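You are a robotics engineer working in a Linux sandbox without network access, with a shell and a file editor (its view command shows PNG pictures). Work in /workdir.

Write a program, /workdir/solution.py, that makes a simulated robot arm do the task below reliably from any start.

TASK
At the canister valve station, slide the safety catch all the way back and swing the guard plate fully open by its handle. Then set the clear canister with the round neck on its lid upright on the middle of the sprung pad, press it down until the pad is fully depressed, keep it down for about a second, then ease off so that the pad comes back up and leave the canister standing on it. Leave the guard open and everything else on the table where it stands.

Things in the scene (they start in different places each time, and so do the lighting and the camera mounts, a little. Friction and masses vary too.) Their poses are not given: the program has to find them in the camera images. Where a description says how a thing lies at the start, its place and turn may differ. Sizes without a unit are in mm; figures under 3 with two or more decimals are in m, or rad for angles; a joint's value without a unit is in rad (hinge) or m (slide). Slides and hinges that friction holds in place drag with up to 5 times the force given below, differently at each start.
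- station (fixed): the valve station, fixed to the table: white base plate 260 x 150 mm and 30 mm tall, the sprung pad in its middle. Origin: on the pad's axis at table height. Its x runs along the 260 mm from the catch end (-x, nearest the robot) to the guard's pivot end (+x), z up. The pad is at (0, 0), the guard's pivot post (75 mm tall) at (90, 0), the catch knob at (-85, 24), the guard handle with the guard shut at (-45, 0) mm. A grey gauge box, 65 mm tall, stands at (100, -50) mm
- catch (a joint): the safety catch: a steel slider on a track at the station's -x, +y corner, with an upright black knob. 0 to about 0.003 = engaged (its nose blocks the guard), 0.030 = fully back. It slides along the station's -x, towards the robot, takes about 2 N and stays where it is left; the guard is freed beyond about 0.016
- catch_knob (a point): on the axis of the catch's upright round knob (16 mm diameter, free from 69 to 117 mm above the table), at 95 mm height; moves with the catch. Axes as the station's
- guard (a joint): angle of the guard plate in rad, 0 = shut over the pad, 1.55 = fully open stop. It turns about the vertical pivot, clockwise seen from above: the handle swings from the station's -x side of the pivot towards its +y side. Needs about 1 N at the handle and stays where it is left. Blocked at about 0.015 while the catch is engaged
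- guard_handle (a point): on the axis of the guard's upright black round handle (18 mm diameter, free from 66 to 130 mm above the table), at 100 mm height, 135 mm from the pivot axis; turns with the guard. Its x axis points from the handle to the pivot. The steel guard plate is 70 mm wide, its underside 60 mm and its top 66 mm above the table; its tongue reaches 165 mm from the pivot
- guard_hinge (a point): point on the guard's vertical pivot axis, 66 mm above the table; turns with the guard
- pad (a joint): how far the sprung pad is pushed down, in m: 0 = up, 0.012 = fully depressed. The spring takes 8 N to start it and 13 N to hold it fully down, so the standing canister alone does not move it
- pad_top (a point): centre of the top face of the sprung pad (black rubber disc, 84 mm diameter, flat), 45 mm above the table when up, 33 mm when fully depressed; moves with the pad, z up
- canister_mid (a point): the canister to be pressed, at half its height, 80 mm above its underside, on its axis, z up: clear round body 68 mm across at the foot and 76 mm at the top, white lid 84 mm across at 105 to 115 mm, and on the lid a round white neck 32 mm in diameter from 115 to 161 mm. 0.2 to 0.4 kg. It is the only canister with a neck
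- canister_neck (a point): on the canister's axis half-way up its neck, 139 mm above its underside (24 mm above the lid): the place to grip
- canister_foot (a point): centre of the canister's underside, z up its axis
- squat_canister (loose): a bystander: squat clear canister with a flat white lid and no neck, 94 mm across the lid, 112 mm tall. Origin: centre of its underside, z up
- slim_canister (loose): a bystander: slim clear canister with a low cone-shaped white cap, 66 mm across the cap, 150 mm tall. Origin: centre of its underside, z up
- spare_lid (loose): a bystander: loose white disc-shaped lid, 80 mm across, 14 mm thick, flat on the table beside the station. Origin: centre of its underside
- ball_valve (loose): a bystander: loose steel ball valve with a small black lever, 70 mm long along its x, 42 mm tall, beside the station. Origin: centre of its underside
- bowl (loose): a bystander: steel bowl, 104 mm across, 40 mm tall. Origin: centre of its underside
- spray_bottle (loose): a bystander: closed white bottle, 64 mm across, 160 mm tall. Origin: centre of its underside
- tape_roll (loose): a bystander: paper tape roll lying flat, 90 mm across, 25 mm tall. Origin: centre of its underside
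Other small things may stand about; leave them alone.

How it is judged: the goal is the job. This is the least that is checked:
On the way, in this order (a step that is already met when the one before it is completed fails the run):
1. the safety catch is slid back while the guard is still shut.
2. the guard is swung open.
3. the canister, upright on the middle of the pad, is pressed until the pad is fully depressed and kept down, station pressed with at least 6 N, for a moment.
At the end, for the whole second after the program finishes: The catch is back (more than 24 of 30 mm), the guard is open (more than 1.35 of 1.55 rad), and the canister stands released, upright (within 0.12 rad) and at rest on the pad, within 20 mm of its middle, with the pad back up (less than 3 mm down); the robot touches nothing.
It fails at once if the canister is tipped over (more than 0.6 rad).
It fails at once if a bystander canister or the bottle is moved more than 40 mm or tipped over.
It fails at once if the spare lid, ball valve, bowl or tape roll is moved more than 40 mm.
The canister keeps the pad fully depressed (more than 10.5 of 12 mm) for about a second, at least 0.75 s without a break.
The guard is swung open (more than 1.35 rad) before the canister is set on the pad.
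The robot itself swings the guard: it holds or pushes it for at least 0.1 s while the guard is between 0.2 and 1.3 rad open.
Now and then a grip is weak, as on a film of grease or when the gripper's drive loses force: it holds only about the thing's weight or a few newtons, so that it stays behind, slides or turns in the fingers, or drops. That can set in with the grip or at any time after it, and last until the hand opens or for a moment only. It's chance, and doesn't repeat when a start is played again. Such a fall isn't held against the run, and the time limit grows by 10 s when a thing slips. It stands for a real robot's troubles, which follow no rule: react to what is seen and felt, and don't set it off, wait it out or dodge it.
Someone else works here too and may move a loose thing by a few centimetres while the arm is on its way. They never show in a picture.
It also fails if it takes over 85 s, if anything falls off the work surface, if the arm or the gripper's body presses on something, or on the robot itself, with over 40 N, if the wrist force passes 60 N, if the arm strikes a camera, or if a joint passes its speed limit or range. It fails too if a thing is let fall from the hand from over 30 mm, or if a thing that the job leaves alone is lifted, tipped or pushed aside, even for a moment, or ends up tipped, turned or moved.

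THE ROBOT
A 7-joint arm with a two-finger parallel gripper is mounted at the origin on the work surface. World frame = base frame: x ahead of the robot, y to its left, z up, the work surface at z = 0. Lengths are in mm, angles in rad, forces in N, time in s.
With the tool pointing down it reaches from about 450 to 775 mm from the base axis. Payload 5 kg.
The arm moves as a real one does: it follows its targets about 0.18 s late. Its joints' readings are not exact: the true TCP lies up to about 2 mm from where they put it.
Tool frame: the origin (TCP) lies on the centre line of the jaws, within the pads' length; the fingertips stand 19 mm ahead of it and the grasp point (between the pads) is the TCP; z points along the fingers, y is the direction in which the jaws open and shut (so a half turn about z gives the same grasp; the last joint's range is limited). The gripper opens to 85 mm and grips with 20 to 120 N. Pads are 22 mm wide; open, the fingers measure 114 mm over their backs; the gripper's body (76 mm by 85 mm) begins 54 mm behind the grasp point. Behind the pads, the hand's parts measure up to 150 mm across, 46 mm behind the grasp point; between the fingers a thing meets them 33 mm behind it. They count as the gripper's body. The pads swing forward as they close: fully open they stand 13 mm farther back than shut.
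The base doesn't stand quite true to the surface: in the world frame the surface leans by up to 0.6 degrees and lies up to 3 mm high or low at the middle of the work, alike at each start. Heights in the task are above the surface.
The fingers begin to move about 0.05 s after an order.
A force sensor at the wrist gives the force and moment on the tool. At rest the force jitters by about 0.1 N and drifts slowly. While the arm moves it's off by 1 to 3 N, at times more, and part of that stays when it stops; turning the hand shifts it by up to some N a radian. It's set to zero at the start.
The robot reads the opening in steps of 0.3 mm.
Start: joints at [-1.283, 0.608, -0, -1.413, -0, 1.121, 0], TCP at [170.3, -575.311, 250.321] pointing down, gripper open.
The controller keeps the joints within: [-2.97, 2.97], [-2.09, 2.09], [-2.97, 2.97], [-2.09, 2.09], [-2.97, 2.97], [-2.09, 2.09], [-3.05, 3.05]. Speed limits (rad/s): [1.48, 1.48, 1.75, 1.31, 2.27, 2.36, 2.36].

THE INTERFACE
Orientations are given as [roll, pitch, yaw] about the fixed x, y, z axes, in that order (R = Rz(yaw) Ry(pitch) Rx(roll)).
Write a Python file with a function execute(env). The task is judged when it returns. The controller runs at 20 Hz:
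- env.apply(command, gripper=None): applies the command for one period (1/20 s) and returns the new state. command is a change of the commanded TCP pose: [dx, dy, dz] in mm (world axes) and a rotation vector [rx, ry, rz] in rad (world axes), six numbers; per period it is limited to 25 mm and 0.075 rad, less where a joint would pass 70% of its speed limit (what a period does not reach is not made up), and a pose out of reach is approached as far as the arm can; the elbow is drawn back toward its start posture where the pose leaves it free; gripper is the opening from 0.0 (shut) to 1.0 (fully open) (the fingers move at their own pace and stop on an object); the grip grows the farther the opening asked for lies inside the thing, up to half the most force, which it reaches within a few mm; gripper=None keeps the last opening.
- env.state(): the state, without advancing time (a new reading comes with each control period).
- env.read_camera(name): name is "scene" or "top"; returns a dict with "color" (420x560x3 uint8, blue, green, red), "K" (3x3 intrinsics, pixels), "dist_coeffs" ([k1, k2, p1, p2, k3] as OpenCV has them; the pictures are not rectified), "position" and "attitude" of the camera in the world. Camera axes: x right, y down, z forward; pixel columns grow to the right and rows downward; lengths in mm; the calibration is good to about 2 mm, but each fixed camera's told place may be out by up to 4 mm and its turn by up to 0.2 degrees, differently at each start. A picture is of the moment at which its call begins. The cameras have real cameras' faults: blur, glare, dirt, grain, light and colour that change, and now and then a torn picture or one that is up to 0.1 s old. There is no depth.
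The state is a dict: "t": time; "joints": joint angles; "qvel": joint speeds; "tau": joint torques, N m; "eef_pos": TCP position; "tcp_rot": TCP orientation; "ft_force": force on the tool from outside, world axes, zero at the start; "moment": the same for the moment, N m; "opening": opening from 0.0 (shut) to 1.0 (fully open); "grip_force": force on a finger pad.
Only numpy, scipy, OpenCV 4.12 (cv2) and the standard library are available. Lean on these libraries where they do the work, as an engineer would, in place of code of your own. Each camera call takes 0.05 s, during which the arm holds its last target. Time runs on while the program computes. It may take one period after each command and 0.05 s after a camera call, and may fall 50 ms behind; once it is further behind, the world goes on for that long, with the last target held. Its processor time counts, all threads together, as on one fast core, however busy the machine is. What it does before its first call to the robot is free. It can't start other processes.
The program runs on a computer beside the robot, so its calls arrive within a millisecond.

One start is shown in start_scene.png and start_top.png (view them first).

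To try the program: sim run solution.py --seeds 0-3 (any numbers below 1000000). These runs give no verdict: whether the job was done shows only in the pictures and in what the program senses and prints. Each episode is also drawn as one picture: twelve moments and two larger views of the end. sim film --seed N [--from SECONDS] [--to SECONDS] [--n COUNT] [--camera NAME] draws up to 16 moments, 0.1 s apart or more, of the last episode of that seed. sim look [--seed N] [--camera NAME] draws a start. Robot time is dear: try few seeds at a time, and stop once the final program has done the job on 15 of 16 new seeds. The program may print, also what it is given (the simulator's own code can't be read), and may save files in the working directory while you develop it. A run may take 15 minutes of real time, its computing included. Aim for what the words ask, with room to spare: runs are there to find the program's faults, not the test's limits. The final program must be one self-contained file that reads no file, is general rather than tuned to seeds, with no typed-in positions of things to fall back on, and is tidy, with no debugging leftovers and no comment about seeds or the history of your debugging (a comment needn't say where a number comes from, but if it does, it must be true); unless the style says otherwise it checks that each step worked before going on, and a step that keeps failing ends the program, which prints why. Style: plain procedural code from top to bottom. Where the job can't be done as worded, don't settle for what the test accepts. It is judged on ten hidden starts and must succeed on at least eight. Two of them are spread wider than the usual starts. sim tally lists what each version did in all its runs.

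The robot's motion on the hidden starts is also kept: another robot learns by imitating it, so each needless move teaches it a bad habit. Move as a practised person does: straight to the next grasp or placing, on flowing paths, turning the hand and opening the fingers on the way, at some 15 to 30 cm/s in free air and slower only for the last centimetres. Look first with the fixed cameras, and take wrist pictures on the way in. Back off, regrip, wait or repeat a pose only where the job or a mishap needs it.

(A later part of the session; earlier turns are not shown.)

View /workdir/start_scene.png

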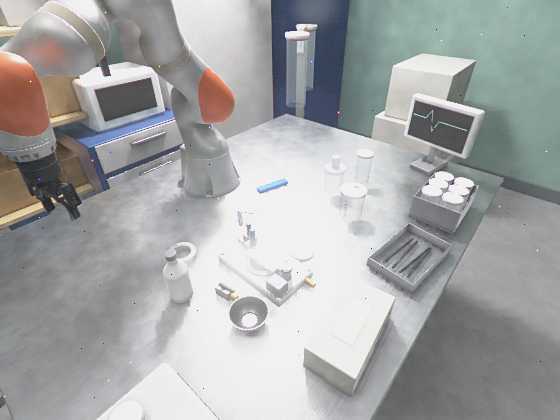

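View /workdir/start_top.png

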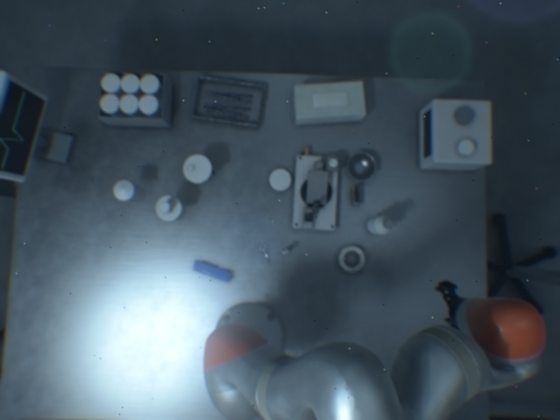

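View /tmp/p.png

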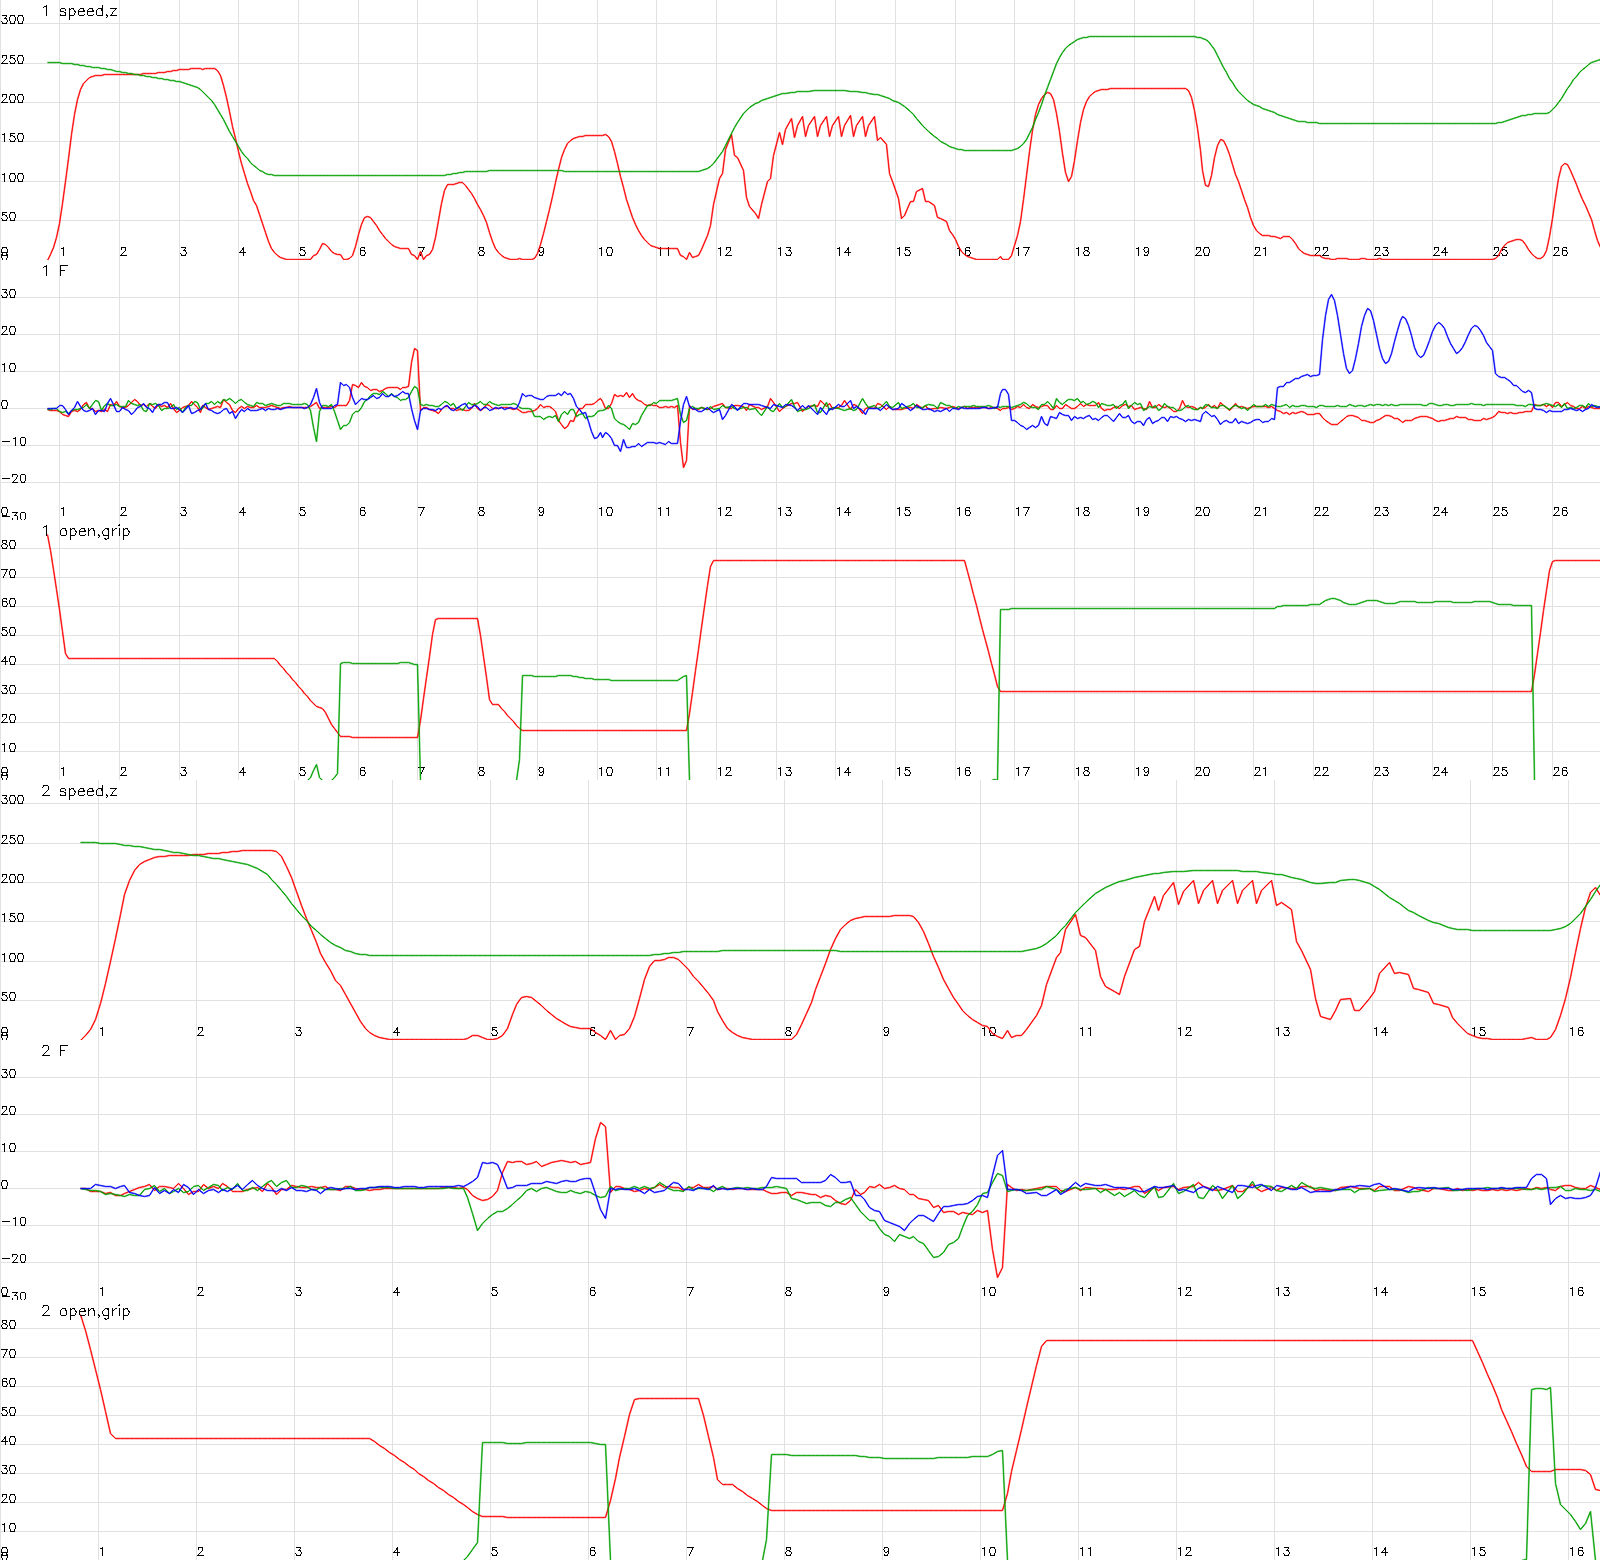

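```bash
cd /workdir; sim film --seed 2 --from 14.9 --to 17.6 --n 12; cat > dump.py <<'E'
import pickle,sys,numpy as np
np.set_printoptions(precision=2,suppress=True,linewidth=200)
rows,_=pickle.load(open('logs/s%s.pkl'%sys.argv[1],'rb'));c=np.array([170.3,-575.31,250.32])
for cm,g,s in rows:
    c=c+cm[:3]
    if float(sys.argv[2])<=s['t']<=float(sys.argv[3]): print('%.2f'%s['t'],s['eef_pos'],c-s['eef_pos'],s['ft_force'],s['moment'],g and round(g*85,1),'%.1f %.1f'%(s['opening']*85,s['grip_force']))
E
python3 dump.py 2 15.3 17; python3 dump.py 1 21 23
```

View /workdir/pics/film_123_2.png

View /workdir/pics/film_123_1.png

```text
picture: /workdir/pics/part_0_2.png
15.32 [664.44 176.01 139.02] [ 0.    0.01 -0.02] [-0.35  0.14  0.25] [-0.    0.01  0.01] 48.0 52.2 0.0
15.38 [664.44 176.02 139.01] [ 0.   -0.   -0.01] [-0.43  0.1   0.03] [-0.   -0.    0.01] 44.0 48.2 0.0
15.43 [664.44 176.01 139.  ] [ 0.    0.01 -0.  ] [-0.3   0.05  0.12] [0.01 0.   0.  ] 40.0 44.4 0.0
15.47 [664.44 176.02 139.  ] [ 0. -0. -0.] [-0.47  0.    0.29] [-0.  0. -0.] 36.0 40.4 0.0
15.53 [664.44 176.01 139.  ] [0. 0. 0.] [-0.33  0.02  0.29] [0.   0.01 0.  ] 32.0 36.4 0.0
15.57 [664.51 176.   139.04] [-0.07  0.02 -0.04] [ 0.07 -0.19  0.33] [-0.06 -0.13  0.01] 28.0 32.4 0.3
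15.62 [664.58 176.01 139.18] [-0.14  0.   -0.18] [-0.29 -0.22  2.82] [-0.03  0.09  0.01] 24.0 30.5 59.2
15.68 [664.57 176.01 139.18] [-0.12  0.   -0.18] [ 0.27 -0.08  3.82] [-0.04  0.03  0.01] 24.0 30.5 59.3
15.72 [664.56 176.01 139.17] [-0.12  0.   -0.17] [ 0.08 -0.3   3.81] [-0.04  0.03  0.  ] 24.0 30.5 59.3
15.78 [664.55 176.02 139.19] [-0.12 -0.01  1.83] [ 0.33 -0.1   2.7 ] [-0.04  0.01  0.  ] None 30.5 59.2
15.82 [664.42 175.99 139.31] [0.01 0.02 3.74] [-0.28  0.34 -4.21] [ 0.01 -0.01  0.01] None 30.5 59.6
15.88 [664.3  175.97 139.96] [ 0.12 -0.    7.03] [-0.47  0.24 -2.65] [ 0.    0.02 -0.01] None 31.3 26.4
15.93 [664.29 175.97 141.5 ] [ 0.06 -0.08 11.45] [ 0.43  0.46 -1.97] [ 0.   -0.02  0.  ] None 31.3 19.3
15.97 [664.28 175.94 144.11] [-0.07 -0.26 16.67] [ 0.9  -0.63 -2.67] [-0.01 -0.05  0.  ] None 31.3 17.6
16.02 [664.24 175.89 148.08] [-0.32 -0.6  22.27] [ 0.8  -0.54 -2.52] [-0.03 -0.08  0.01] None 31.3 15.7
16.07 [664.18 175.75 153.61] [-0.76 -1.19 27.56] [ 0.3  -0.07 -2.78] [-0.02 -0.09  0.  ] None 31.3 13.3
16.12 [664.05 175.51 160.71] [-1.41 -2.05 31.35] [ 0.15 -0.37 -2.57] [-0.02 -0.1   0.01] None 31.3 10.4
16.18 [663.8  175.07 169.14] [-2.33 -3.26 33.49] [-0.08 -0.26 -2.34] [-0.  -0.1 -0. ] None 31.1 12.7
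16.23 [663.35 174.35 178.44] [-3.39 -4.68 33.09] [ 0.7  -0.52 -1.87] [ 0.01 -0.11  0.01] None 29.7 16.8
16.27 [662.64 173.25 188.05] [-4.5  -6.17 30.32] [ 0.23 -0.36  0.32] [ 0.02 -0.01  0.  ] None 24.4 0.0
16.32 [661.7  171.8  197.05] [ 0.93  1.45 -9.  ] [-0.22 -0.67  4.6 ] [-0.03  0.04  0.01] None 24.1 0.0
21.00 [541.17 -26.02 197.78] [ 0.1  -0.04 -5.78] [ 0.58  1.19 -3.11] [0.   0.   0.02] None 30.5 59.5
21.05 [541.17 -26.04 195.93] [ 0.1  -0.02 -5.42] [ 0.45  0.46 -3.03] [0.   0.   0.01] None 30.5 59.5
21.10 [541.19 -26.05 194.26] [ 0.09 -0.01 -5.26] [ 0.62  0.48 -3.02] [0.01 0.01 0.01] None 30.5 59.5
21.15 [541.19 -26.05 192.68] [ 0.08 -0.01 -5.18] [ 0.67  0.68 -3.8 ] [0.01 0.01 0.02] None 30.5 59.5
21.20 [541.19 -26.05 191.14] [ 0.08 -0.01 -5.14] [ 0.65  1.09 -3.58] [0.01 0.   0.02] None 30.5 59.5
21.25 [541.2  -26.05 189.61] [ 0.08 -0.01 -5.11] [ 0.24  0.62 -3.41] [0.   0.01 0.01] None 30.5 59.5
21.30 [541.2  -26.06 188.1 ] [ 0.08  0.   -5.1 ] [ 0.63  1.05 -2.69] [ 0.   -0.    0.02] None 30.5 59.5
21.35 [541.2  -26.06 186.6 ] [ 0.08 -0.   -5.1 ] [ 0.04  0.73 -2.89] [-0.01  0.    0.01] None 30.5 59.5
21.40 [541.24 -26.06 185.15] [ 0.03 -0.   -5.15] [-0.62  0.45  5.58] [-0.09  0.19  0.01] None 30.5 60.1
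21.45 [541.31 -26.08 183.78] [-0.03  0.02 -5.28] [-0.79  0.59  5.9 ] [-0.1   0.31  0.01] None 30.5 60.2
21.50 [541.32 -26.08 182.32] [-0.04  0.02 -5.31] [-1.42  0.87  6.04] [-0.1   0.34  0.  ] None 30.5 60.3
21.55 [541.32 -26.08 180.84] [-0.05  0.02 -5.34] [-1.04  1.19  6.94] [-0.12  0.36  0.01] None 30.5 60.3
21.60 [541.33 -26.09 179.36] [-0.05  0.03 -4.21] [-1.52  0.22  7.12] [-0.12  0.38  0.01] None 30.5 60.4
21.65 [541.33 -26.09 178.05] [-0.05  0.03 -3.15] [-1.08  0.89  7.52] [-0.13  0.37  0.  ] None 30.5 60.4
21.70 [541.32 -26.09 177.03] [-0.05  0.03 -2.38] [-1.37  0.52  8.1 ] [-0.13  0.39  0.  ] None 30.5 60.5
21.75 [541.33 -26.09 176.29] [-0.06  0.03 -1.88] [-1.19  0.57  8.22] [-0.15  0.4   0.01] None 30.5 60.5
21.80 [541.33 -26.09 175.72] [-0.06  0.03 -1.57] [-0.91  0.95  8.67] [-0.15  0.42  0.02] None 30.5 60.5
21.85 [541.34 -26.09 175.29] [-0.06  0.03 -1.38] [-1.12  0.78  8.95] [-0.15  0.44  0.01] None 30.5 60.6
21.90 [541.34 -26.09 174.92] [-0.07  0.03 -1.27] [-1.59  0.69  9.05] [-0.15  0.44  0.01] None 30.5 60.6
21.95 [541.35 -26.09 174.61] [-0.07  0.03 -1.2 ] [-1.49  0.62  8.75] [-0.16  0.45  0.01] None 30.5 60.6
22.00 [541.35 -26.1  174.32] [-0.07  0.03 -1.17] [-1.64  0.52  8.86] [-0.15  0.46  0.  ] None 30.5 60.6
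22.05 [541.35 -26.1  174.04] [-0.08  0.04 -1.14] [-1.29  0.34  8.95] [-0.16  0.46  0.  ] None 30.5 60.6
22.10 [541.35 -26.09 173.78] [-0.08  0.03 -1.13] [-1.37  0.8   9.26] [-0.16  0.47  0.  ] None 30.5 60.6
22.15 [541.43 -26.09 173.63] [-0.15  0.03 -1.22] [-2.33  0.71 18.71] [-0.18  0.67  0.  ] None 30.5 61.5
22.20 [541.54 -26.11 173.56] [-0.26  0.05 -1.16] [-3.35  0.5  24.94] [-0.21  0.9   0.  ] None 30.5 62.2
22.25 [541.62 -26.12 173.51] [-0.35  0.06 -0.93] [-3.84  0.64 29.32] [-0.24  1.08  0.  ] None 30.5 62.6
22.30 [541.67 -26.13 173.5 ] [-0.39  0.07 -0.62] [-4.31  0.6  30.78] [-0.25  1.17 -0.  ] None 30.5 62.8
22.35 [541.67 -26.13 173.52] [-0.4   0.07 -0.34] [-4.27  0.49 29.2 ] [-0.23  1.15 -0.  ] None 30.5 62.7
22.40 [541.61 -26.12 173.56] [-0.34  0.06 -0.08] [-4.16  0.77 25.19] [-0.19  1.08  0.  ] None 30.5 62.5
22.45 [541.56 -26.11 173.62] [-0.28  0.05  0.05] [-3.37  0.58 19.83] [-0.16  0.94 -0.  ] None 30.5 62.1
22.50 [541.48 -26.1  173.68] [-0.2   0.04  0.02] [-2.85  0.62 14.79] [-0.13  0.75  0.  ] None 30.5 61.5
22.55 [541.4  -26.09 173.72] [-0.13  0.03 -0.14] [-2.07  0.68 10.77] [-0.11  0.6   0.01] None 30.5 61.1
22.60 [541.36 -26.09 173.74] [-0.09  0.02 -0.4 ] [-1.83  0.98  9.51] [-0.09  0.52  0.01] None 30.5 60.9
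22.65 [541.35 -26.08 173.72] [-0.08  0.02 -0.64] [-1.91  0.72 10.24] [-0.1   0.52  0.01] None 30.5 60.9
22.70 [541.4  -26.09 173.69] [-0.13  0.03 -0.86] [-2.1   0.64 13.36] [-0.11  0.56  0.01] None 30.5 60.9
22.75 [541.44 -26.09 173.65] [-0.17  0.03 -0.98] [-2.31  0.78 17.51] [-0.13  0.67  0.02] None 30.5 61.1
22.80 [541.51 -26.1  173.6 ] [-0.23  0.04 -0.97] [-3.09  0.93 21.97] [-0.16  0.81  0.01] None 30.5 61.6
22.85 [541.57 -26.1  173.56] [-0.3   0.04 -0.84] [-3.29  0.66 25.17] [-0.17  0.94  0.01] None 30.5 61.9
22.90 [541.61 -26.11 173.54] [-0.34  0.05 -0.64] [-3.59  0.89 26.95] [-0.19  1.02  0.  ] None 30.5 62.1
22.95 [541.62 -26.11 173.55] [-0.34  0.05 -0.4 ] [-3.64  1.01 26.38] [-0.18  1.02  0.01] None 30.5 62.1
23.00 [541.58 -26.11 173.58] [-0.31  0.05 -0.21] [-3.69  0.85 23.75] [-0.16  0.98  0.01] None 30.5 62.1
```

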